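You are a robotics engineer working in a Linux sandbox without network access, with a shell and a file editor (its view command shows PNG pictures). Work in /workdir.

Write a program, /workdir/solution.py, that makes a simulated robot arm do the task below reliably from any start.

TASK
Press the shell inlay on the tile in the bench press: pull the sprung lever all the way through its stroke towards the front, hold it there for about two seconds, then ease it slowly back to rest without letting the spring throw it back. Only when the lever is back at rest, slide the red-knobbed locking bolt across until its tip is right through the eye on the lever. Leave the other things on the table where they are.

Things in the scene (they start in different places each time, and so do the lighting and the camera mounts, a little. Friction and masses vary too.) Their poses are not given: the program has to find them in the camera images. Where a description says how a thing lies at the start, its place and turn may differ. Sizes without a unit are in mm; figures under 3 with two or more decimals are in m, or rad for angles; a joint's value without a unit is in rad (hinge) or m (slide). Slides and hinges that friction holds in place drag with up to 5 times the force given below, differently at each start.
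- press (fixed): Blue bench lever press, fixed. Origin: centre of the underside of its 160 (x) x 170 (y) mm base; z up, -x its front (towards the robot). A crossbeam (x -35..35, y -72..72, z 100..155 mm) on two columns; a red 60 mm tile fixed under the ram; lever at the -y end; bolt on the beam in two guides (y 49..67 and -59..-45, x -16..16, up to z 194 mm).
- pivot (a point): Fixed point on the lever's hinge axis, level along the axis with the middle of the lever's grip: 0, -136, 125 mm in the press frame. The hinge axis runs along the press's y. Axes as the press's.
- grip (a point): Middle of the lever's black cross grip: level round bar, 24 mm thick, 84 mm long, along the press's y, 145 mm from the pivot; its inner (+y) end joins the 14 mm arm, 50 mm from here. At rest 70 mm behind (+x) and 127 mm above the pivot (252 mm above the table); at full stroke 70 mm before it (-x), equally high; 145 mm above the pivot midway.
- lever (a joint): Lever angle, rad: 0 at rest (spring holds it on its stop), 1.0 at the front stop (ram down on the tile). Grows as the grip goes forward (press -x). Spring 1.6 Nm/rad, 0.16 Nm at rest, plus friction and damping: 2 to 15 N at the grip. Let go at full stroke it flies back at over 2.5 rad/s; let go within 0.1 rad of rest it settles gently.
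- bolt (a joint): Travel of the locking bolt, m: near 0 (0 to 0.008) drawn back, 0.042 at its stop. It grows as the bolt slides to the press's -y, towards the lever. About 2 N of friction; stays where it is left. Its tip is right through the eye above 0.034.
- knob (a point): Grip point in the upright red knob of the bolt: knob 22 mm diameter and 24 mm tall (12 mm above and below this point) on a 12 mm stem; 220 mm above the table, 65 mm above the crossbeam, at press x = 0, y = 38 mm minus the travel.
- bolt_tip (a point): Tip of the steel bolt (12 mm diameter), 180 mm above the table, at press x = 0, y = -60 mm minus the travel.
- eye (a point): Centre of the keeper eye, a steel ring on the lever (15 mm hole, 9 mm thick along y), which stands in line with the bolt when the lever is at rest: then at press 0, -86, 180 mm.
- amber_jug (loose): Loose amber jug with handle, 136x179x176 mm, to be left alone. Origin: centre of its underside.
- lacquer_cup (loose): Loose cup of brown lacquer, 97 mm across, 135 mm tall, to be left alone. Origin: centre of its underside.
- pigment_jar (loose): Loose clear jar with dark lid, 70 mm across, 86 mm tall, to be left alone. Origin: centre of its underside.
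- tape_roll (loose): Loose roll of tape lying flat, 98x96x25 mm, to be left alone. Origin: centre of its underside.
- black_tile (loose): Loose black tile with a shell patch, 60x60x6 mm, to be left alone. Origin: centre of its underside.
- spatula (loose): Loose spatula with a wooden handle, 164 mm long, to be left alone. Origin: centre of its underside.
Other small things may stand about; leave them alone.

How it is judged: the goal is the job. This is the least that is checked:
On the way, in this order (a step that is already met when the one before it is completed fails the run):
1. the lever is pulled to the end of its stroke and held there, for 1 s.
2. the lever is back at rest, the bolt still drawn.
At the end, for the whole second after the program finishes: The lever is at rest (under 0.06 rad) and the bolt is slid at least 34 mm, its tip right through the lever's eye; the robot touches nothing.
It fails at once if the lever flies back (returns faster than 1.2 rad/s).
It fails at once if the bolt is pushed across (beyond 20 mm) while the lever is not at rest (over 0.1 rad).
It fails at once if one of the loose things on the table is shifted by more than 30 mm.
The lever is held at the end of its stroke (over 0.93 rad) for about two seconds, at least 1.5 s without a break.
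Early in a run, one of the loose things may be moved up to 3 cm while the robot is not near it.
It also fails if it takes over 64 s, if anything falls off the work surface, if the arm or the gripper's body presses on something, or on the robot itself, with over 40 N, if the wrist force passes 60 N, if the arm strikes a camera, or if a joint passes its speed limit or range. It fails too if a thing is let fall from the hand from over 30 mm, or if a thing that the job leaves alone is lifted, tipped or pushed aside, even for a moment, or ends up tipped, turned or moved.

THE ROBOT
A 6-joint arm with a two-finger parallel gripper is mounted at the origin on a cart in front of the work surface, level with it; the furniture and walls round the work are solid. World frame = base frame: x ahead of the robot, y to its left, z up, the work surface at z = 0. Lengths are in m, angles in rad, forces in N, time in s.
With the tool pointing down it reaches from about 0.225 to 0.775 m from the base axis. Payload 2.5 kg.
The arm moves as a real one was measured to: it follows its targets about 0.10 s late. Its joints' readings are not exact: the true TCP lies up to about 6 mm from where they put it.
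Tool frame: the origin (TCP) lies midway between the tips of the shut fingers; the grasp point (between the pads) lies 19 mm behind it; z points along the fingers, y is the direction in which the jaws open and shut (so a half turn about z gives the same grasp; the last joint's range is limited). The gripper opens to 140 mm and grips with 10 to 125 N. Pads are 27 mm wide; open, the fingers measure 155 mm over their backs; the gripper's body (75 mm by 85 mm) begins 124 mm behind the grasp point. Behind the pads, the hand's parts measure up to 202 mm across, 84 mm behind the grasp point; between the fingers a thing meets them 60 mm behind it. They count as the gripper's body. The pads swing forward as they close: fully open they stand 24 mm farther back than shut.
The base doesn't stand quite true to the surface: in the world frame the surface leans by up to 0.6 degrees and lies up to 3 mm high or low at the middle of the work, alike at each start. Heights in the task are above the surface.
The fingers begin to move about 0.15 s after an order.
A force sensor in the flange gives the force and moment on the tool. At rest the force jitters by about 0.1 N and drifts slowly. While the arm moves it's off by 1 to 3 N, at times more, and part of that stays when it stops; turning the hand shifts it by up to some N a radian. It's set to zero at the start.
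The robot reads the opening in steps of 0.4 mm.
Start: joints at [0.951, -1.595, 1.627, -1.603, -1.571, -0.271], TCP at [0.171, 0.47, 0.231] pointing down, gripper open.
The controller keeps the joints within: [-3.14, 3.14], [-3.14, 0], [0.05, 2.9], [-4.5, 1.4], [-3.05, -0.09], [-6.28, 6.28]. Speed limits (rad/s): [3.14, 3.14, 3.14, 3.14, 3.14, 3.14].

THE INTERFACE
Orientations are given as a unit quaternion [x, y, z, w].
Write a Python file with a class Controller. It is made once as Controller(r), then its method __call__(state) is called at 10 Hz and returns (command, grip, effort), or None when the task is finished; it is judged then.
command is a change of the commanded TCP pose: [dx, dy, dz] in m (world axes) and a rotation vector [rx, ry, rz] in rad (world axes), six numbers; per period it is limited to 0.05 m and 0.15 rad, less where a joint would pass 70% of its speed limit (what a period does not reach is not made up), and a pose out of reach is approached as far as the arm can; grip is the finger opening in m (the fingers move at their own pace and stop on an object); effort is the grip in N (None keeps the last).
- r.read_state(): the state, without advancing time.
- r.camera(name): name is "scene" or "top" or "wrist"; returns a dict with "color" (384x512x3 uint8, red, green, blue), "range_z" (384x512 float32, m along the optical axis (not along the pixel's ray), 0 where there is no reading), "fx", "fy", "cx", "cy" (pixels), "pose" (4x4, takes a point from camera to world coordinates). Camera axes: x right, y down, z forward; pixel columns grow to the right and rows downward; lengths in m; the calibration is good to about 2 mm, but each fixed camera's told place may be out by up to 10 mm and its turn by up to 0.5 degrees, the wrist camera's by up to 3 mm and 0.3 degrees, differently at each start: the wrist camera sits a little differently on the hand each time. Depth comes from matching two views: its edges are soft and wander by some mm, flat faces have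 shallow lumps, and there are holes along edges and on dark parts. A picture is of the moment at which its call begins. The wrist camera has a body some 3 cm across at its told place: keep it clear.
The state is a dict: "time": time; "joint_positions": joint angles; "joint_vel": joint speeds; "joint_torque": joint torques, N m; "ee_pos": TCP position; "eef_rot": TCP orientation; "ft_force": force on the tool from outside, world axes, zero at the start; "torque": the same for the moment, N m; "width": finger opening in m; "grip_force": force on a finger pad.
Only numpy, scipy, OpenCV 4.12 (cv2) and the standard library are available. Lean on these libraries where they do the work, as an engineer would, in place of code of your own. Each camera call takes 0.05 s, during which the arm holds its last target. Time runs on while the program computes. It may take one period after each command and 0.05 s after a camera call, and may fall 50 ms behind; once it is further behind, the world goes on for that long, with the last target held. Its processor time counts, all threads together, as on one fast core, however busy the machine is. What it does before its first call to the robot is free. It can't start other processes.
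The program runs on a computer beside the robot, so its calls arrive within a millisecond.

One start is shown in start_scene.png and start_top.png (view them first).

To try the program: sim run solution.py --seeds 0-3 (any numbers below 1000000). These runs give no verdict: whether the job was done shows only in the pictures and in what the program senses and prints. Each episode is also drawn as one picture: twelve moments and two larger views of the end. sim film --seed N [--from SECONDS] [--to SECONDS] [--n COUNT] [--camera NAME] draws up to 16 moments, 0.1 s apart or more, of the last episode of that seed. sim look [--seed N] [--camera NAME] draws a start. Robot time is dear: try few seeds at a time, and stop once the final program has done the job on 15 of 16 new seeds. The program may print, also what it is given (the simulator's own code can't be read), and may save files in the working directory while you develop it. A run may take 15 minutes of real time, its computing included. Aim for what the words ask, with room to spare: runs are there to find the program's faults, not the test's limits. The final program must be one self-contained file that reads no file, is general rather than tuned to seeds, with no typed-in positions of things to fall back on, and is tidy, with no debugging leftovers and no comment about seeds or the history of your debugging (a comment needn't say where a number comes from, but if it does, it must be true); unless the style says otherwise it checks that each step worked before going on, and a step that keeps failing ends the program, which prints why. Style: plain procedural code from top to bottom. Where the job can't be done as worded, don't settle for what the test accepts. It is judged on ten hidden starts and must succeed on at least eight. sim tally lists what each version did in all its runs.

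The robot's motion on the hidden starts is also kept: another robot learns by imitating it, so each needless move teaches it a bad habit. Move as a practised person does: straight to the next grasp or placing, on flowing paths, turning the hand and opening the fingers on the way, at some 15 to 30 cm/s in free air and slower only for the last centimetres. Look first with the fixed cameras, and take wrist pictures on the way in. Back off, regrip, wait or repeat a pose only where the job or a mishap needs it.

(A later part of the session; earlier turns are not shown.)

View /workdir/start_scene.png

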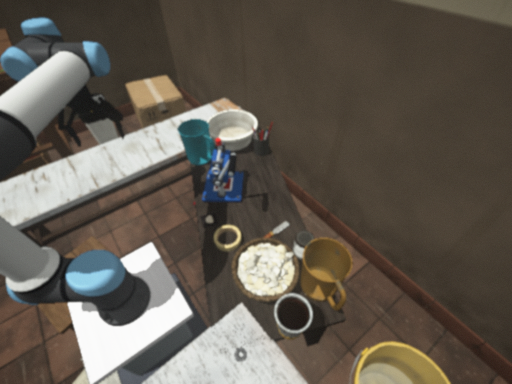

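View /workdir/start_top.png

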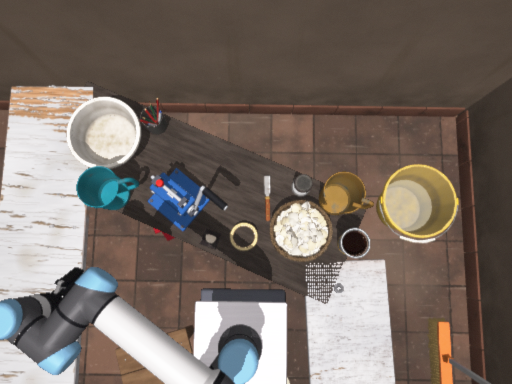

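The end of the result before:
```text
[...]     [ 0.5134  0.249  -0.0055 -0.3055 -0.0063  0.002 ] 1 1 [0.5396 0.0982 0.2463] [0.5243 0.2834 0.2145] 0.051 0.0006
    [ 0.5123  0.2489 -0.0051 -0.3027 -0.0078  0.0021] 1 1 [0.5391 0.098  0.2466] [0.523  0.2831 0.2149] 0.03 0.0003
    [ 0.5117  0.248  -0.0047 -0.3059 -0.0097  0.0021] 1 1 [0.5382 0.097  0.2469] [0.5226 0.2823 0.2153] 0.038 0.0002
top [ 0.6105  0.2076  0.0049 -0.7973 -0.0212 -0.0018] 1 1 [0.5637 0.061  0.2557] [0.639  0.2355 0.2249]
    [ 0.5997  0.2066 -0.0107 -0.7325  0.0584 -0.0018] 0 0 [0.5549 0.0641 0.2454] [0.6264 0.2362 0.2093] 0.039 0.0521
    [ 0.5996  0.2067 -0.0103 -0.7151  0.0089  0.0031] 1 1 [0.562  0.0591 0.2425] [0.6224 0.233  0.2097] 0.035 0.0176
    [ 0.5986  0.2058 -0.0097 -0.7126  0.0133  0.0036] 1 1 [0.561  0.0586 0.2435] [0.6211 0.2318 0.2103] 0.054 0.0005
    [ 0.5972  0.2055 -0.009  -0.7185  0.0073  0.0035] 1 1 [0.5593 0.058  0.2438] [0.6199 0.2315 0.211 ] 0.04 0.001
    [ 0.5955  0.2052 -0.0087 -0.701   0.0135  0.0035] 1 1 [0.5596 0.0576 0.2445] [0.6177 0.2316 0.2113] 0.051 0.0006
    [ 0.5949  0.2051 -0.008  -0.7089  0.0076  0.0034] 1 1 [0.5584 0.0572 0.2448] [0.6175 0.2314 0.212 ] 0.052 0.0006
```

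```bash
cd /workdir; cp solution.py dev/part1.py; cat > dev/part2.py <<'E'


# ---------------------------------------------------------------- moving

def move(hand, pose):
    """The command that takes the hand's target to `pose` (x, y, z, yaw) in one period."""
    dx, dy, dz, turn = pose - hand.pose
    hand.pose = pose
    return np.array([dx, dy, dz, 0.0, 0.0, turn]), hand.opening, hand.effort


def shift(hand, press, offset):
    """The command that shifts the hand's target by `offset`, given in the press's axes."""
    return move(hand, hand.pose + np.append(press.axes @ offset, 0.0))


def hand_pose(press, point):
    """The hand's pose with its fingertips at a point of the press frame."""
    return np.append(to_world(press, point), press.yaw)


def glide(hand, goal, seconds, end_velocity=STILL, stop_short=0.0):
    """Follow a smooth curve that starts with the hand's present velocity.

    With `stop_short`, hand over that many seconds early, still moving, to the next glide.
    """
    ticks = round(seconds / PERIOD)
    curve = CubicHermiteSpline([0, ticks * PERIOD], [hand.pose, goal],
                               [hand.velocity, np.append(end_velocity, 0.0)])
    for tick in range(1, ticks - round(stop_short / PERIOD) + 1):
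        hand.velocity = curve(tick * PERIOD, 1)
        yield move(hand, curve(tick * PERIOD))


def felt_force(r, hand, press):
    """The force on the hand in the press's axes, counted from just before the last grasp."""
    return (r.read_state()["ft_force"] - hand.force_zero) @ press.axes


def give_way(force):
    """How far to yield in one period to a force that should not be there."""
    excess = np.sign(force) * np.maximum(np.abs(force) - 2.0, 0.0)
    return np.clip(0.00005 * excess, -0.0008, 0.0008)


def grasp(r, hand, press, thickness):
    """Close lightly, centre the jaws by feel, then grip. True if the thing is between the pads."""
    hand.opening, hand.effort = 0.0, LIGHT_EFFORT
    yield move(hand, hand.pose)
    hand.force_zero = r.read_state()["ft_force"]
    for _ in range(20):
        width = r.read_state()["width"]
        yield shift(hand, press, give_way(felt_force(r, hand, press)) * [1, 0, 0])
        state = r.read_state()
        settled = width - state["width"] < 0.0005 and abs(felt_force(r, hand, press)[0]) < 4.0
        if settled and state["width"] < thickness + 0.003:
            break
    hand.effort = FIRM_EFFORT
    return abs(r.read_state()["width"] - thickness) < 0.005


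def release(r, hand):
    """Open the fingers and wait until they are off the thing."""
    held = r.read_state()["width"]
    hand.opening = OPENING
    for _ in range(10):
        yield move(hand, hand.pose)
        if r.read_state()["width"] > held + 0.004:
            return
    raise StepFailed("the fingers do not open")


def turn_lever(r, hand, press, angle):
    """The command that carries the held grip along its arc to `angle`, yielding off the arc."""
    force = felt_force(r, hand, press)
    along = pull_direction(hand.lever)
    step = grip_point(angle) - grip_point(hand.lever) + give_way(force - (force @ along) * along)
    hand.lever = angle
    return shift(hand, press, step)


def swing_lever(r, hand, press, angle, seconds, end_speed):
    curve = CubicHermiteSpline([0, seconds], [hand.lever, angle], [0, end_speed])
    for time in np.linspace(0, seconds, round(seconds / PERIOD) + 1)[1:]:
        yield turn_lever(r, hand, press, float(curve(time)))


def lever_load(r, hand, press):
    """How hard the lever pulls back on the hand."""
    return -felt_force(r, hand, press) @ pull_direction(hand.lever)


# ---------------------------------------------------------------- the job

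def job(r):
    state = r.read_state()
    jaws = Rotation.from_quat(state["eef_rot"]).apply([0, 1, 0])
    hand = SimpleNamespace(pose=np.append(state["ee_pos"], np.arctan2(jaws[1], jaws[0])),
                           velocity=np.zeros(4), opening=OPENING, effort=LIGHT_EFFORT,
                           force_zero=state["ft_force"], lever=0.0)
    press = look(r, "top") or look(r, "scene")

    way = to_world(press, grip_point(0.0)) - hand.pose[:3]
    distance = np.linalg.norm(way[:2])
    heading = np.append(way[:2] / distance, 0.0)
    lead = np.append(0.08 * UP - 0.045 * heading, 0.0)
    passing = 0.135 * heading - 0.05 * UP
    goal = hand_pose(press, grip_point(press.lever) - PAD_DEPTH * UP)
    yield from glide(hand, goal + lead, distance / 0.24, passing, stop_short=0.5)
    press = look(r, "wrist", press) or press
    print(vars(press))
    goal = hand_pose(press, grip_point(press.lever) - PAD_DEPTH * UP)
    yield from glide(hand, goal + lead, 0.5, passing)
    press = look(r, "wrist", press)
    print(vars(press))
    goal = hand_pose(press, grip_point(press.lever) - PAD_DEPTH * UP)
    yield from glide(hand, goal, 1.0)
    print('grasp', (yield from grasp(r, hand, press, 2 * GRIP_RADIUS)), r.read_state()['time'])

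    yield from swing_lever(r, hand, press, 0.94, 1.7, 0.15)
    while hand.lever < 1.08 and lever_load(r, hand, press) < 23:
        yield turn_lever(r, hand, press, hand.lever + 0.01)
    print('front', hand.lever, r.read_state()['time'])
    for _ in range(20):
        yield turn_lever(r, hand, press, hand.lever)
    yield from swing_lever(r, hand, press, 0.04, 2.8, -0.1)
    while hand.lever > -0.06 and lever_load(r, hand, press) > -8:
        yield turn_lever(r, hand, press, hand.lever - 0.007)
    print('back', hand.lever, r.read_state()['time'])
    yield from release(r, hand)

    apex = hand_pose(press, np.array([0.04, -0.075, 0.295]))
    yield from glide(hand, apex, 0.9, press.axes @ [-0.09, 0.18, 0.0])
    press = look(r, "wrist", press)
    print(vars(press))
    yield from glide(hand, hand_pose(press, knob_point(press.bolt) + [0.005, -0.015, 0.04]), 0.6, press.axes @ [-0.02, 0.06, -0.09])
    press = look(r, "wrist", press)
    print(vars(press))
    yield from glide(hand, hand_pose(press, knob_point(press.bolt) - KNOB_DEPTH * UP), 0.8)
    print('grasp', (yield from grasp(r, hand, press, 2 * KNOB_RADIUS)), r.read_state()['time'])
    moved = 0.0
    while moved < 0.05 and felt_force(r, hand, press)[1] < 16:
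        step = 0.003 if moved < 0.028 else 0.001
        moved += step
        yield shift(hand, press, give_way(felt_force(r, hand, press)) * [1, 0, 1] - [0, step, 0])
    print('slid', moved, r.read_state()['time'])
    yield from release(r, hand)
    yield from glide(hand, hand.pose + [0, 0, 0.07, 0], 0.8)


class Controller:
    def __init__(self, r):
        self.steps = job(r)

    def __call__(self, state):
        try:
            return next(self.steps, None)
        except StepFailed as reason:
            print("Stopped:", reason)
            return None
E
cat > dev/logw.py <<'E'

import pickle,time as _t
_C=Controller
class _R:
    def __init__(s,r): s.r=r; s.pics=[]
    def read_state(s): return s.r.read_state()
    def camera(s,n):
        c=s.r.camera(n); s.pics.append((n,s.r.read_state()['time'],c)); return c
class Controller:
    def __init__(s,r): s.r=_R(r); s.c=_C(s.r); s.log=[]
    def __call__(s,st):
        o=s.c(st); s.log.append((st,o))
        if o is None:
            s.r.camera('wrist')
            f='/workdir/data/run_%d.pkl'%_t.time_ns(); print(f)
            pickle.dump(dict(log=s.log,pics=s.r.pics),open(f,'wb'))
        return o
E
cat > dev/show.py <<'E'
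import pickle,sys,glob,numpy as np
from scipy.spatial.transform import Rotation as Ro
np.set_printoptions(precision=1,suppress=True,linewidth=200,floatmode='fixed')
f=sys.argv[1] if len(sys.argv)>1 else sorted(glob.glob('data/run_*'))[-1]
L=pickle.load(open(f,'rb'))['log']
k=[i for i,(s,o) in enumerate(L) if o and o[1]<.03][0]
j=Ro.from_quat(L[k+1][0]['eef_rot']).apply([0,1,0]);A=Ro.from_euler('z',np.arctan2(j[1],j[0])).as_matrix()
p=L[0][0]['ee_pos'].copy();p0=L[k+1][0]['ee_pos'];f0=L[k+1][0]['ft_force'];m0=L[k+1][0]['torque']
for s,o in L:
    print('%5.2f'%s['time'],'pos',(s['ee_pos']-p0)@A*1e3,'err',(s['ee_pos']-p)@A*1e3,'F',(s['ft_force']-f0)@A,'My %.2f'%((s['torque']-m0)@A)[1],'w %.1f g %.1f'%(s['width']*1e3,s['grip_force']),'v %.0f'%(np.linalg.norm(o[0][:3])*1e4) if o else '')
    if o: p+=o[0][:3]
E
cat dev/part1.py dev/part2.py dev/logw.py > dev/t2.py; sim run dev/t2.py --seeds 0-0; python3 dev/show.py
```

```text
seed 0: ran (20.33 s, 0.13 s of it while the program computed)
  peaks (forces smoothed over 0.04 s; joint_speed as a share of its limit): {'wrist_N': 28.79, 'joint_speed': 0.23}
  printed:
    {'origin': array([ 0.57334129,  0.14176969, -0.00759653]), 'axes': array([[ 0.5737987 ,  0.81899637,  0.        ],
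           [-0.81899637,  0.5737987 ,  0.        ],
           [ 0.        ,  0.        ,  1.        ]]), 'yaw': np.float64(-0.9596597229429974), 'lever': np.float64(0.016000151170676317), 'bolt': np.float64(0.00552858758846083), 'sees_lever': np.True_, 'sees_knob': np.True_}
    {'origin': array([ 0.57145331,  0.14142507, -0.00618527]), 'axes': array([[ 0.5733158 ,  0.81933448,  0.        ],
           [-0.81933448,  0.5733158 ,  0.        ],
           [ 0.        ,  0.        ,  1.        ]]), 'yaw': np.float64(-0.9602492260629889), 'lever': np.float64(0.011574603437206073), 'bolt': np.float64(0.0052205717918358836), 'sees_lever': np.True_, 'sees_knob': np.True_}
    grasp True 4.1083
    front 1.0500000000000005 6.9083
    back -0.01599999999999974 12.5083
    {'origin': array([ 0.57065652,  0.14005909, -0.00559001]), 'axes': array([[ 0.57701624,  0.81673267,  0.        ],
           [-0.81673267,  0.57701624,  0.        ],
           [ 0.        ,  0.        ,  1.        ]]), 'yaw': np.float64(-0.9557256577375207), 'lever': np.float64(0.01484352562504587), 'bolt': np.float64(0.004725546388606386), 'sees_lever': np.True_, 'sees_knob': np.True_}
    {'origin': array([ 0.57167319,  0.13869811, -0.00566933]), 'axes': array([[ 0.57821881,  0.81588174,  0.        ],
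           [-0.81588174,  0.57821881,  0.        ],
           [ 0.        ,  0.        ,  1.        ]]), 'yaw': np.float64(-0.9542524814063085), 'lever': np.float64(0.014286042325597572), 'bolt': np.float64(0.005805927407256307), 'sees_lever': np.True_, 'sees_knob': np.True_}
    grasp True 16.0083
    slid 0.039 17.9083
    /workdir/data/run_1799217663088678745.pkl
seed 0 drawn, picture: /workdir/pics/film_16_0.png
1 run
 0.00 pos [-566.8   -3.9    3.1] err [0.0 0.0 0.0] F [-4.5 -2.2  0.2] My 0.13 w 139.9 g 0.0 v 22
 0.21 pos [-566.2   -3.9    3.2] err [-1.6 -0.0 -0.5] F [-5.2 -2.4  0.2] My 0.15 w 139.9 g 0.0 v 65
 0.31 pos [-563.3   -3.8    4.0] err [-4.9 -0.1 -1.4] F [-5.4 -2.4 -0.2] My 0.19 w 130.0 g 0.0 v 103
 0.41 pos [-556.7   -3.7    5.8] err [-8.3 -0.2 -2.3] F [-5.5 -2.7 -0.0] My 0.20 w 105.1 g 0.0 v 139
 0.51 pos [-546.4   -3.5    8.7] err [-11.4  -0.2  -3.1] F [-5.8 -2.1 -0.4] My 0.20 w 80.1 g 0.0 v 171
 0.61 pos [-532.7   -3.2   12.4] err [-14.2  -0.2  -3.8] F [-5.5 -2.2  0.2] My 0.18 w 60.5 g 0.0 v 200
 0.71 pos [-515.8   -2.9   16.8] err [-16.7  -0.2  -4.4] F [-5.2 -2.8  0.3] My 0.18 w 60.1 g 0.0 v 225
 0.81 pos [-496.3   -2.4   22.0] err [-18.9  -0.1  -4.8] F [-4.8 -2.6 -0.2] My 0.15 w 60.1 g 0.0 v 247
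 0.91 pos [-474.3   -2.0   27.6] err [-20.9  -0.1  -5.2] F [-4.0 -1.9 -0.8] My 0.16 w 60.1 g 0.0 v 265
 1.01 pos [-450.2   -1.6   33.6] err [-22.6  -0.1  -5.5] F [-4.1 -0.5 -0.4] My 0.13 w 60.1 g 0.0 v 281
 1.11 pos [-424.3   -1.1   39.9] err [-24.0  -0.0  -5.6] F [-4.1 -0.6 -0.3] My 0.12 w 60.1 g 0.0 v 292
 1.21 pos [-396.9   -0.5   46.3] err [-25.1   0.0  -5.6] F [-3.8  0.4 -0.3] My 0.10 w 60.1 g 0.0 v 301
 1.31 pos [-368.3   -0.0   52.7] err [-25.9   0.0  -5.6] F [-4.6 -1.7 -0.5] My 0.11 w 60.1 g 0.0 v 306
 1.41 pos [-339.0    0.5   59.0] err [-26.5   0.1  -5.4] F [-3.8 -0.0 -0.5] My 0.09 w 60.1 g 0.0 v 308
 1.51 pos [-309.1    1.0   65.1] err [-26.8   0.1  -5.2] F [-2.3  0.5 -0.4] My 0.07 w 60.1 g 0.0 v 306
 1.61 pos [-278.9    1.5   70.8] err [-26.8   0.1  -4.8] F [-3.1  0.6  0.8] My 0.03 w 60.1 g 0.0 v 301
 1.71 pos [-248.9    2.0   76.1] err [-26.6   0.1  -4.3] F [-1.7  0.7 -0.1] My 0.05 w 60.1 g 0.0 v 293
 1.81 pos [-219.3    2.5   80.8] err [-26.0   0.1  -3.7] F [-2.1  0.0 -0.5] My 0.03 w 60.1 g 0.0 v 282
 1.91 pos [-190.5    3.0   84.8] err [-25.1   0.0  -3.0] F [-0.5  0.2  0.2] My 0.02 w 60.1 g 0.0 v 267
 2.01 pos [-162.7    3.4   88.0] err [-24.0   0.0  -2.2] F [-0.2  0.2  0.4] My -0.01 w 60.1 g 0.0 v 242
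 2.16 pos [-133.7    3.6   90.2] err [-19.2   0.2  -0.7] F [-2.5 -0.2 -0.3] My 0.19 w 60.1 g 0.0 v 211
 2.26 pos [-112.5    3.5   90.6] err [-19.0   0.7   0.8] F [-0.6  0.8  0.9] My -0.01 w 60.1 g 0.0 v 186
 2.36 pos [-91.9   2.9  89.3] err [-16.8   0.9   2.2] F [-0.8  0.0 -0.1] My -0.03 w 60.1 g 0.0 v 166
 2.46 pos [-73.6   2.0  86.5] err [-14.7   0.8   3.2] F [-0.4  0.2 -0.1] My -0.03 w 60.1 g 0.0 v 150
 2.56 pos [-57.6   1.4  82.7] err [-13.0   0.4   4.0] F [-0.3  0.1  0.7] My -0.02 w 60.1 g 0.0 v 137
 2.71 pos [-42.1   1.2  77.2] err [-9.7 -0.0  4.9] F [-1.5  0.2  0.2] My 0.10 w 60.1 g 0.0 v 128
 2.81 pos [-31.6   1.3  71.1] err [-8.9  0.1  7.1] F [-0.1  0.2  0.3] My -0.03 w 60.1 g 0.0 v 124
 2.91 pos [-22.1   1.3  62.7] err [-7.0  0.1  8.5] F [0.5 0.2 0.4] My -0.05 w 60.1 g 0.0 v 120
 3.01 pos [-14.7   1.2  52.9] err [-5.3  0.2  9.3] F [ 0.1 -1.1  0.7] My -0.02 w 60.1 g 0.0 v 115
 3.11 pos [-9.2  1.0 42.4] err [-3.8  0.2  9.5] F [-0.3  1.1  0.4] My -0.02 w 60.1 g 0.0 v 106
 3.21 pos [-5.3  0.8 31.8] err [-2.6  0.2  9.1] F [ 0.2 -0.3  0.3] My -0.03 w 60.1 g 0.0 v 92
 3.31 pos [-2.7  0.6 21.8] err [-1.6  0.2  8.2] F [0.7 0.2 0.0] My -0.02 w 60.1 g 0.0 v 73
 3.41 pos [-1.1  0.4 13.0] err [-0.9  0.1  6.7] F [-0.3 -0.6  0.4] My -0.01 w 60.1 g 0.0 v 49
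 3.51 pos [-0.4  0.2  6.1] err [-0.4  0.1  4.6] F [-0.2  0.6 -0.2] My -0.01 w 60.1 g 0.0 v 18
 3.61 pos [-0.1  0.0  1.7] err [-0.2 -0.0  2.0] F [-0.2  0.0 -0.7] My -0.02 w 60.1 g 0.0 v 0
 3.71 pos [0.0 0.0 0.0] err [-0.1 -0.0  0.3] F [0.0 0.0 0.0] My 0.00 w 60.1 g 0.0 v 0
 3.81 pos [ 0.0  0.0 -0.2] err [-0.0 -0.0  0.0] F [-0.1 -0.0 -0.1] My -0.01 w 50.3 g 0.0 v 0
 3.91 pos [ 0.0  0.0 -0.3] err [-0.0 -0.0  0.0] F [-0.1  0.3  0.2] My -0.01 w 25.3 g 0.0 v 0
 4.01 pos [-0.0  0.0 -0.2] err [-0.1  0.0  0.0] F [-1.2  0.1  1.0] My 0.30 w 23.4 g 13.9 v 0
 4.11 pos [-0.0  0.0 -0.3] err [-0.1 -0.0  0.0] F [-1.3 -0.0  1.1] My 0.31 w 23.4 g 13.9 v 12
 4.21 pos [-0.3  0.1 -0.1] err [ 0.8  0.0 -0.4] F [ 0.7  0.8 -0.5] My -0.21 w 22.7 g 30.3 v 35
 4.31 pos [-1.5  0.1  0.6] err [ 2.7  0.0 -1.4] F [ 3.5  2.1 -4.2] My -1.29 w 22.7 g 30.0 v 55
 4.41 pos [-4.4  0.2  2.2] err [ 4.7  0.1 -2.1] F [ 5.3  3.0 -4.8] My -2.38 w 22.7 g 29.8 v 72
 4.51 pos [-9.2  0.3  4.9] err [ 6.6  0.2 -2.3] F [ 8.4  3.8 -2.5] My -3.08 w 22.7 g 29.7 v 87
 4.61 pos [-15.5   0.6   8.1] err [ 8.4  0.4 -2.1] F [10.1  4.2  2.0] My -3.79 w 22.7 g 29.7 v 98
 4.71 pos [-23.3   0.8  11.5] err [10.0  0.5 -1.6] F [13.1  4.0  7.2] My -4.63 w 22.7 g 29.7 v 107
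 4.81 pos [-32.3   1.2  14.8] err [11.4  0.8 -0.9] F [14.9  4.2 11.8] My -5.28 w 22.7 g 29.7 v 113
 4.91 pos [-42.5   1.5  17.7] err [12.2  1.0 -0.2] F [15.0  6.0 12.4] My -5.24 w 22.7 g 29.5 v 115
 5.01 pos [-53.6   1.7  19.7] err [12.6  1.0  0.5] F [14.7  6.6 12.3] My -5.14 w 22.7 g 29.3 v 115
 5.11 pos [-65.1   1.9  20.8] err [12.5  1.0  1.3] F [13.3  5.6 11.5] My -5.00 w 22.7 g 29.0 v 111
 5.21 pos [-76.5   2.2  21.0] err [12.2  1.1  2.2] F [14.0  6.1 11.6] My -4.92 w 22.7 g 28.9 v 105
 5.31 pos [-87.5   2.4  20.3] err [11.6  1.1  2.9] F [13.9  6.7 11.0] My -4.87 w 22.7 g 28.8 v 96
 5.41 pos [-97.8   2.6  18.9] err [10.7  1.0  3.4] F [12.3  6.1 11.2] My -4.81 w 22.7 g 28.7 v 84
 5.51 pos [-107.0    2.7   16.8] err [9.6 1.0 3.6] F [13.1  5.0 11.9] My -4.74 w 22.7 g 28.7 v 70
 5.61 pos [-115.0    2.9   14.5] err [8.3 1.0 3.6] F [12.3  5.3 11.9] My -4.69 w 22.7 g 28.6 v 53
 5.71 pos [-121.4    3.0   12.4] err [6.8 0.9 3.3] F [13.3  4.6 11.9] My -4.66 w 22.7 g 28.6 v 32
 5.81 pos [-126.1    3.1   10.6] err [5.1 0.9 2.8] F [12.1  4.6 11.4] My -4.57 w 22.7 g 28.5 v 14
 5.91 pos [-129.0    3.2    9.4] err [3.5 0.8 2.1] F [12.3  3.8 11.3] My -4.53 w 22.7 g 28.5 v 14
 6.01 pos [-130.6    3.2    8.8] err [3.3 0.8 1.9] F [11.9  3.2 11.5] My -4.54 w 22.7 g 28.5 v 14
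 6.11 pos [-131.9    3.2    8.2] err [3.3 0.7 1.9] F [12.0  2.7 11.4] My -4.53 w 22.7 g 28.4 v 14
 6.21 pos [-133.2    3.3    7.7] err [3.3 0.7 1.9] F [12.3  2.2 11.4] My -4.55 w 22.7 g 28.4 v 14
 6.31 pos [-134.5    3.3    7.1] err [3.2 0.8 1.9] F [12.1  2.1 11.3] My -4.55 w 22.7 g 28.3 v 14
 6.41 pos [-135.8    3.3    6.6] err [3.2 0.8 2.0] F [12.3  2.6 11.4] My -4.57 w 22.7 g 28.3 v 14
 6.51 pos [-137.0    3.3    6.0] err [3.2 0.8 2.0] F [12.2  1.9 11.5] My -4.57 w 22.7 g 28.3 v 14
 6.61 pos [-138.3    3.4    5.3] err [3.2 0.8 2.0] F [12.2  2.6 11.3] My -4.58 w 22.7 g 28.3 v 14
 6.71 pos [-139.5    3.4    4.7] err [3.2 0.8 2.0] F [12.2  2.9 11.5] My -4.61 w 22.7 g 28.2 v 14
 6.81 pos [-140.4    3.4    4.2] err [3.7 0.8 2.3] F [16.4  1.1 14.6] My -5.94 w 22.7 g 28.6 v 14
 6.91 pos [-141.1    3.4    3.8] err [4.2 0.8 2.5] F [19.5  0.0 17.9] My -7.18 w 22.7 g 28.9 v 1
 7.01 pos [-141.5    3.5    3.6] err [3.8 0.8 2.2] F [22.6 -0.3 18.6] My -8.06 w 22.7 g 29.0 v 1
 7.11 pos [-141.6    3.5    3.6] err [3.7 0.8 2.1] F [23.0  0.1 17.4] My -8.23 w 22.7 g 28.9 v 0
 7.21 pos [-141.6    3.5    3.6] err [3.7 0.8 2.1] F [23.3  0.2 17.0] My -8.29 w 22.7 g 28.9 v 0
 7.31 pos [-141.6    3.5    3.6] err [3.7 0.8 2.1] F [23.4  0.6 16.8] My -8.28 w 22.7 g 28.8 v 0
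 7.41 pos [-141.6    3.5    3.6] err [3.7 0.8 2.1] F [23.3  0.2 16.9] My -8.28 w 22.7 g 28.8 v 0
 7.51 pos [-141.6    3.5    3.6] err [3.7 0.8 2.1] F [23.1  0.5 16.7] My -8.27 w 22.7 g 28.8 v 0
 7.61 pos [-141.6    3.5    3.6] err [3.7 0.8 2.1] F [23.3  0.5 16.9] My -8.29 w 22.7 g 28.8 v 0
 7.71 pos [-141.6    3.5    3.6] err [3.7 0.8 2.1] F [23.3  0.4 16.9] My -8.30 w 22.7 g 28.8 v 0
 7.81 pos [-141.6    3.5    3.6] err [3.8 0.8 2.1] F [23.4  0.4 16.7] My -8.29 w 22.7 g 28.8 v 0
 7.91 pos [-141.6    3.5    3.6] err [3.7 0.8 2.1] F [23.3  0.4 16.8] My -8.27 w 22.7 g 28.8 v 0
 8.01 pos [-141.6    3.5    3.6] err [3.7 0.8 2.1] F [23.3  0.4 17.0] My -8.29 w 22.7 g 28.8 v 0
 8.11 pos [-141.6    3.5    3.6] err [3.7 0.8 2.1] F [23.4  0.6 16.7] My -8.28 w 22.7 g 28.8 v 0
 8.21 pos [-141.6    3.5    3.6] err [3.7 0.8 2.1] F [23.3  0.5 17.0] My -8.28 w 22.7 g 28.8 v 0
 8.31 pos [-141.6    3.5    3.6] err [3.7 0.8 2.1] F [23.3  0.4 16.9] My -8.29 w 22.7 g 28.8 v 0
 8.41 pos [-141.6    3.5    3.6] err [3.8 0.8 2.1] F [23.3  0.4 16.8] My -8.28 w 22.7 g 28.8 v 0
 8.51 pos [-141.6    3.5    3.6] err [3.7 0.8 2.1] F [23.2  0.5 16.7] My -8.30 w 22.7 g 28.8 v 0
 8.61 pos [-141.6    3.4    3.6] err [3.7 0.8 2.1] F [23.3  0.4 16.9] My -8.29 w 22.7 g 28.8 v 0
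 8.71 pos [-141.6    3.5    3.6] err [3.7 0.8 2.1] F [23.4  0.5 16.8] My -8.28 w 22.7 g 28.8 v 0
 8.81 pos [-141.6    3.5    3.6] err [3.7 0.8 2.1] F [23.4  0.4 16.9] My -8.29 w 22.7 g 28.8 v 0
 8.91 pos [-141.6    3.5    3.6] err [3.7 0.8 2.1] F [23.4  0.4 16.9] My -8.27 w 22.7 g 28.8 v 5
 9.01 pos [-141.5    3.4    3.7] err [3.4 0.8 1.9] F [22.8  0.8 15.7] My -8.14 w 22.7 g 28.7 v 14
 9.11 pos [-141.2    3.4    3.8] err [2.5 0.7 1.3] F [21.1  1.1 12.9] My -7.48 w 22.7 g 28.5 v 23
 9.21 pos [-140.4    3.3    4.3] err [1.2 0.7 0.6] F [17.1  2.6  7.6] My -6.04 w 22.7 g 28.0 v 31
 9.31 pos [-139.3    3.3    4.9] err [-0.4  0.6 -0.3] F [12.1  4.5  2.9] My -4.18 w 22.7 g 27.6 v 39
 9.41 pos [-137.0    3.3    6.1] err [-1.5  0.5 -0.9] F [8.7 4.5 1.4] My -2.83 w 22.7 g 27.4 v 45
 9.51 pos [-134.1    3.2    7.5] err [-2.7  0.3 -1.4] F [ 7.0  4.6 -2.4] My -2.00 w 22.7 g 27.2 v 51
 9.61 pos [-130.0    3.1    9.2] err [-3.3  0.1 -1.8] F [ 8.5  4.1 -4.8] My -2.18 w 22.7 g 27.1 v 56
 9.71 pos [-125.3    3.0   10.9] err [-4.0 -0.1 -2.0] F [ 7.4  2.3 -7.1] My -1.98 w 22.7 g 27.2 v 61
 9.81 pos [-120.1    2.9   12.6] err [-4.6 -0.2 -2.0] F [ 6.8  0.8 -6.7] My -1.68 w 22.7 g 27.4 v 65
 9.91 pos [-114.3    2.8   14.3] err [-5.1 -0.3 -1.9] F [ 5.4 -0.6 -5.8] My -1.28 w 22.7 g 27.7 v 68
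10.01 pos [-108.1    2.7   15.9] err [-5.6 -0.5 -1.8] F [ 3.1 -2.2 -6.4] My -0.85 w 22.7 g 27.8 v 71
10.11 pos [-101.6    2.6   17.3] err [-6.0 -0.6 -1.6] F [ 3.3 -3.4 -4.0] My -0.52 w 22.7 g 28.0 v 73
10.21 pos [-94.7   2.4  18.5] err [-6.3 -0.6 -1.4] F [ 1.6 -4.8 -4.4] My -0.22 w 22.7 g 28.1 v 74
10.31 pos [-87.5   2.3  19.5] err [-6.5 -0.6 -1.1] F [ 1.4 -5.5 -3.1] My 0.02 w 22.7 g 28.3 v 75
10.41 pos [-80.2   2.2  20.1] err [-6.7 -0.6 -0.8] F [-0.2 -5.4 -2.1] My 0.25 w 22.7 g 28.4 v 75
10.51 pos [-72.8   2.0  20.5] err [-6.8 -0.6 -0.5] F [ 0.2 -5.5 -1.4] My 0.44 w 22.7 g 28.4 v 74
10.61 pos [-65.3   1.8  20.5] err [-6.7 -0.6 -0.1] F [ 0.2 -5.5 -1.3] My 0.62 w 22.7 g 28.4 v 72
10.71 pos [-58.1   1.7  20.1] err [-6.7 -0.6  0.2] F [-0.7 -5.7 -0.1] My 0.78 w 22.7 g 28.5 v 70
10.81 pos [-50.9   1.5  19.4] err [-6.5 -0.5  0.5] F [-1.2 -6.1  0.0] My 0.92 w 22.7 g 28.5 v 67
10.91 pos [-44.1   1.3  18.3] err [-6.2 -0.5  0.7] F [-1.1 -5.0 -0.3] My 1.03 w 22.7 g 28.5 v 64
11.01 pos [-37.6   1.2  17.0] err [-5.9 -0.5  1.0] F [-1.8 -5.3 -0.1] My 1.15 w 22.7 g 28.4 v 59
11.11 pos [-31.5   1.0  15.5] err [-5.5 -0.5  1.1] F [-2.2 -5.8  0.4] My 1.25 w 22.7 g 28.5 v 54
11.21 pos [-25.9   0.9  13.8] err [-5.1 -0.5  1.2] F [-3.2 -5.1  0.1] My 1.31 w 22.7 g 28.5 v 49
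11.31 pos [-20.9   0.7  12.2] err [-4.6 -0.5  1.2] F [-2.5 -5.3  0.4] My 1.41 w 22.7 g 28.4 v 42
11.41 pos [-16.4   0.6  10.5] err [-4.0 -0.5  1.1] F [-2.7 -4.6  0.9] My 1.50 w 22.7 g 28.6 v 35
11.51 pos [-12.5   0.5   9.1] err [-3.3 -0.4  1.1] F [-2.3 -5.0  2.9] My 1.29 w 22.7 g 28.5 v 27
11.61 pos [-9.5  0.3  7.6] err [-2.8 -0.4  0.8] F [-3.5 -4.3  1.1] My 1.59 w 22.7 g 28.5 v 19
11.71 pos [-7.1  0.3  6.5] err [-2.1 -0.4  0.5] F [-2.6 -3.7  2.0] My 1.45 w 22.7 g 28.5 v 10
11.81 pos [-5.4  0.2  5.8] err [-1.3 -0.4  0.3] F [-3.1 -3.5  3.0] My 1.40 w 22.7 g 28.6 v 10
11.91 pos [-4.4  0.2  5.3] err [-1.2 -0.3  0.3] F [-2.4 -3.1  3.2] My 1.29 w 22.7 g 28.5 v 10
12.01 pos [-3.4  0.1  4.9] err [-1.1 -0.3  0.3] F [-2.2 -3.1  3.0] My 1.36 w 22.7 g 28.4 v 10
12.11 pos [-2.5  0.1  4.4] err [-1.2 -0.3  0.3] F [-2.5 -2.6  2.4] My 1.31 w 22.7 g 28.4 v 10
12.21 pos [-1.7  0.0  3.9] err [-1.2 -0.3  0.3] F [-2.9 -2.7  2.2] My 1.41 w 22.7 g 28.4 v 10
12.31 pos [-0.8  0.0  3.4] err [-1.2 -0.3  0.3] F [-3.5 -2.5  1.9] My 1.53 w 22.7 g 28.5 v 10
12.41 pos [-0.0 -0.0  2.9] err [-1.3 -0.3  0.3] F [-5.8 -3.3  4.1] My 2.19 w 22.7 g 28.7 v 10
12.51 pos [ 0.5 -0.0  2.6] err [-1.7 -0.2  0.4] F [-9.7 -4.0  8.4] My 3.53 w 22.7 g 29.2 v 0
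12.61 pos [ 0.9 -0.0  2.4] err [-1.3 -0.2  0.2] F [-12.0  -4.8  11.3] My 4.35 w 22.7 g 29.5 v 0
12.71 pos [1.7 0.2 2.4] err [-0.4 -0.0  0.2] F [0.1 0.4 0.6] My -0.07 w 32.5 g 0.0 v 20
12.81 pos [2.0 0.3 2.7] err [-0.0 -0.2 -1.5] F [-0.8  0.7  0.1] My 0.01 w 57.5 g 0.0 v 55
12.91 pos [1.8 0.7 5.2] err [ 0.3 -0.9 -4.3] F [ 0.0 -0.2 -0.7] My -0.02 w 60.1 g 0.0 v 82
13.01 pos [ 1.2  2.1 10.7] err [ 0.9 -1.9 -6.6] F [ 0.8 -0.1 -0.4] My -0.02 w 60.1 g 0.0 v 102
13.11 pos [ 0.0  4.6 18.6] err [ 1.5 -3.2 -8.0] F [-0.3  0.1 -0.6] My -0.03 w 60.1 g 0.0 v 116
13.21 pos [-1.9  8.7 27.7] err [ 2.4 -4.7 -8.6] F [ 0.7 -0.2 -0.3] My -0.04 w 60.1 g 0.0 v 127
13.31 pos [-4.8 14.7 37.3] err [ 3.4 -6.6 -8.2] F [ 0.3 -0.3 -0.5] My -0.02 w 60.1 g 0.0 v 139
13.41 pos [-8.8 22.8 46.2] err [ 4.5 -8.7 -7.1] F [ 0.1 -0.0 -0.1] My -0.02 w 60.1 g 0.0 v 156
13.51 pos [-14.1  33.5  53.7] err [  5.8 -11.2  -5.0] F [-0.3 -0.3  0.1] My -0.04 w 60.1 g 0.0 v 183
13.61 pos [-20.7  47.1  58.6] err [  7.2 -13.9  -2.1] F [ 0.0 -0.6 -0.0] My -0.04 w 60.1 g 0.0 v 204
13.76 pos [-29.7  65.1  60.4] err [  6.8 -14.4   1.0] F [ 0.7 -1.5  0.4] My -0.09 w 60.1 g 0.0 v 205
13.86 pos [-37.0  81.8  58.9] err [  7.0 -16.4   3.1] F [-0.4 -1.0  0.5] My -0.02 w 60.1 g 0.0 v 197
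13.96 pos [-44.3 100.1  55.1] err [  6.1 -15.9   4.8] F [-0.7 -1.6  1.7] My 0.00 w 60.1 g 0.0 v 181
14.06 pos [-50.6 117.4  49.4] err [  5.1 -14.3   6.2] F [-1.1  0.4  0.9] My 0.01 w 60.1 g 0.0 v 156
14.16 pos [-55.8 132.7  42.2] err [  3.9 -11.7   7.1] F [-0.7  0.4  0.7] My -0.00 w 60.1 g 0.0 v 125
14.26 pos [-59.7 144.7  34.0] err [ 2.7 -8.2  7.7] F [ 0.1  0.1 -0.1] My 0.03 w 60.1 g 0.0 v 107
14.41 pos [-62.7 153.9  24.3] err [ 1.4 -4.2  7.2] F [ 0.6 -0.0  1.2] My -0.02 w 60.1 g 0.0 v 101
14.51 pos [-64.1 158.4  16.0] err [ 1.1 -3.4  8.3] F [-0.2  0.1  1.5] My -0.01 w 60.1 g 0.0 v 94
14.61 pos [-65.2 161.9   6.7] err [ 0.7 -2.4  8.1] F [0.3 0.1 0.9] My -0.02 w 60.1 g 0.0 v 85
14.71 pos [-65.8 164.4  -2.2] err [ 0.3 -1.5  7.5] F [-0.2 -0.1  0.6] My 0.01 w 60.1 g 0.0 v 73
14.81 pos [-66.1 165.8 -10.4] err [ 0.1 -0.8  6.6] F [-0.3  0.6  1.2] My 0.00 w 60.1 g 0.0 v 57
14.91 pos [-66.2 166.6 -17.5] err [-0.1 -0.3  5.3] F [-0.0 -0.5 -0.1] My 0.00 w 60.1 g 0.0 v 37
15.01 pos [-66.1 166.8 -22.9] err [-0.2 -0.1  3.6] F [-0.2 -0.3  0.3] My 0.02 w 60.1 g 0.0 v 13
15.11 pos [-65.9 166.8 -26.3] err [-0.1 -0.0  1.5] F [-0.4  0.1  0.6] My -0.00 w 60.1 g 0.0 v 0
15.21 pos [-65.9 166.8 -27.6] err [-0.0 -0.0  0.2] F [-0.1 -0.2  0.5] My -0.01 w 60.1 g 0.0 v 0
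15.31 pos [-65.8 166.8 -27.8] err [-0.0 -0.0  0.0] F [-0.1 -0.0  0.7] My -0.01 w 50.3 g 0.0 v 0
15.41 pos [-65.8 166.9 -27.8] err [-0.0  0.0  0.0] F [0.4 0.2 1.6] My -1.29 w 25.3 g 3.8 v 0
15.51 pos [-64.3 166.8 -27.5] err [ 1.6 -0.0  0.3] F [10.5  0.9 -0.2] My -3.28 w 21.2 g 12.6 v 4
15.61 pos [-64.2 166.8 -27.5] err [ 1.2 -0.0  0.3] F [9.3 0.7 0.1] My -2.92 w 21.2 g 12.6 v 4
15.71 pos [-64.1 166.8 -27.6] err [ 0.9 -0.0  0.3] F [7.2 0.9 1.0] My -2.25 w 21.2 g 12.5 v 3
15.81 pos [-64.0 166.8 -27.6] err [ 0.7 -0.0  0.3] F [5.7 0.2 1.4] My -1.70 w 21.2 g 12.5 v 2
15.91 pos [-64.0 166.8 -27.5] err [ 0.6 -0.0  0.3] F [4.0 0.1 1.6] My -1.28 w 21.2 g 12.4 v 1
16.01 pos [-63.9 166.8 -27.5] err [ 0.5 -0.0  0.3] F [ 3.3 -0.0  2.0] My -1.03 w 21.2 g 12.4 v 30
16.11 pos [-63.9 166.6 -27.4] err [0.4 2.7 0.4] F [ 3.8  8.0 -0.1] My -1.07 w 20.4 g 31.2 v 30
16.21 pos [-64.0 164.3 -27.5] err [0.3 3.4 0.3] F [ 3.1  7.6 -0.0] My -0.72 w 20.4 g 31.3 v 30
16.31 pos [-64.1 161.4 -27.4] err [0.1 3.5 0.4] F [2.0 7.4 0.7] My -0.35 w 20.4 g 31.3 v 30
16.41 pos [-64.1 158.4 -27.4] err [0.0 3.5 0.4] F [0.9 7.7 1.0] My -0.07 w 20.4 g 31.3 v 30
16.51 pos [-64.2 155.4 -27.4] err [-0.1  3.6  0.4] F [-0.0  8.5  1.4] My 0.18 w 20.4 g 31.4 v 30
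16.61 pos [-64.3 152.5 -27.4] err [-0.2  3.6  0.4] F [-0.7  8.3  1.5] My 0.42 w 20.4 g 31.4 v 30
16.71 pos [-64.3 149.5 -27.3] err [-0.2  3.6  0.5] F [-1.8  8.3  2.2] My 0.65 w 20.4 g 31.4 v 30
16.81 pos [-64.4 146.5 -27.3] err [-0.4  3.7  0.5] F [-2.2  8.3  2.6] My 0.87 w 20.4 g 31.5 v 30
16.91 pos [-64.5 143.6 -27.3] err [-0.4  3.7  0.5] F [-2.3  8.4  3.0] My 1.11 w 20.4 g 31.5 v 30
17.01 pos [-64.6 140.6 -27.3] err [-0.5  3.7  0.5] F [-2.9  8.0  3.6] My 1.34 w 20.4 g 31.5 v 10
17.11 pos [-64.7 138.1 -27.2] err [-0.6  2.3  0.5] F [-4.0  8.1  4.5] My 1.45 w 20.4 g 31.5 v 10
17.21 pos [-64.7 136.8 -27.2] err [-0.5  2.0  0.5] F [-3.6  8.2  3.0] My 1.40 w 20.4 g 31.5 v 10
17.31 pos [-64.7 135.8 -27.1] err [-0.5  1.9  0.5] F [-3.5  7.7  2.8] My 1.31 w 20.4 g 31.5 v 10
17.41 pos [-64.8 134.8 -27.1] err [-0.5  1.9  0.5] F [-2.8  8.1  2.6] My 1.25 w 20.4 g 31.5 v 10
17.51 pos [-64.8 133.8 -27.1] err [-0.5  1.9  0.5] F [-2.6  7.6  2.5] My 1.23 w 20.4 g 31.5 v 10
17.61 pos [-64.9 132.8 -27.1] err [-0.5  1.9  0.5] F [-3.6  8.0  2.6] My 1.27 w 20.4 g 31.5 v 10
17.71 pos [-64.9 131.8 -27.1] err [-0.5  1.9  0.5] F [-3.5  7.6  2.9] My 1.28 w 20.4 g 31.5 v 10
17.81 pos [-64.9 131.0 -27.1] err [-0.5  2.2  0.5] F [-2.7 13.1  0.4] My 1.01 w 20.4 g 31.3 v 10
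17.91 pos [-65.0 130.8 -27.0] err [-0.5  2.9  0.6] F [-1.4 21.1 -3.0] My 0.58 w 20.4 g 31.0 v 0
18.01 pos [-65.0 130.6 -27.0] err [-0.5  2.8  0.6] F [-0.4 25.8 -4.4] My 0.34 w 20.4 g 30.8 v 0
18.11 pos [-64.7 128.7 -27.5] err [-0.2  0.8  0.1] F [-0.4 -0.8 -0.7] My 0.01 w 30.2 g 0.0 v 30
18.21 pos [-64.6 127.8 -26.9] err [-0.1 -0.0 -2.3] F [-0.4 -0.1 -0.6] My -0.01 w 55.2 g 0.0 v 79
18.31 pos [-64.6 127.7 -23.1] err [-0.1 -0.1 -6.5] F [ 0.2  0.0 -0.6] My -0.03 w 60.1 g 0.0 v 112
18.41 pos [-64.6 127.8 -15.0] err [-0.1 -0.1 -9.6] F [-0.2 -0.1 -0.2] My -0.02 w 60.1 g 0.0 v 129
18.51 pos [-64.5 127.9  -3.8] err [ -0.0  -0.0 -11.2] F [-0.4 -0.0 -0.7] My -0.02 w 60.1 g 0.0 v 129
18.61 pos [-64.5 127.9   8.9] err [  0.0   0.1 -11.4] F [-1.0  0.2 -0.7] My -0.00 w 60.1 g 0.0 v 112
18.71 pos [-64.5 127.9  21.3] err [  0.1   0.1 -10.2] F [-0.2  0.4  0.1] My -0.02 w 60.1 g 0.0 v 79
18.81 pos [-64.4 128.0  32.0] err [ 0.1  0.1 -7.5] F [-0.6  1.1  0.4] My -0.02 w 60.1 g 0.0 v 30
18.91 pos [-64.4 128.0  39.2] err [ 0.1  0.1 -3.3] F [0.4 0.5 0.3] My -0.02 w 60.1 g 0.0
```

View /workdir/pics/film_16_0.png

```bash
cd /workdir; sim film --seed 0 --from 3.5 --to 18.5 --n 12 --camera wrist
```

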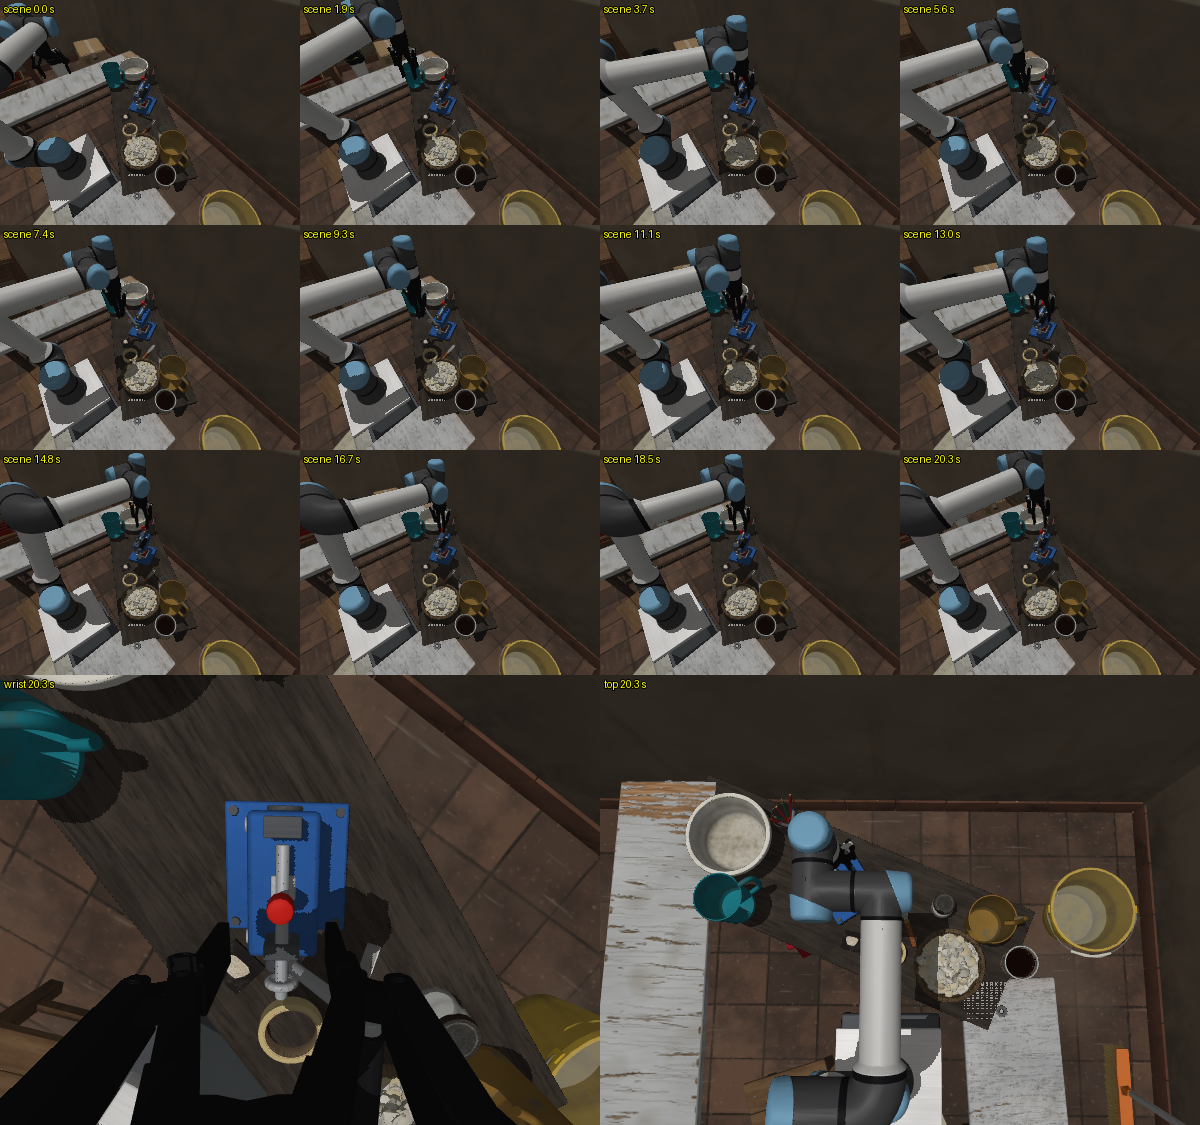

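```text
picture: /workdir/pics/part_0_0.png
```

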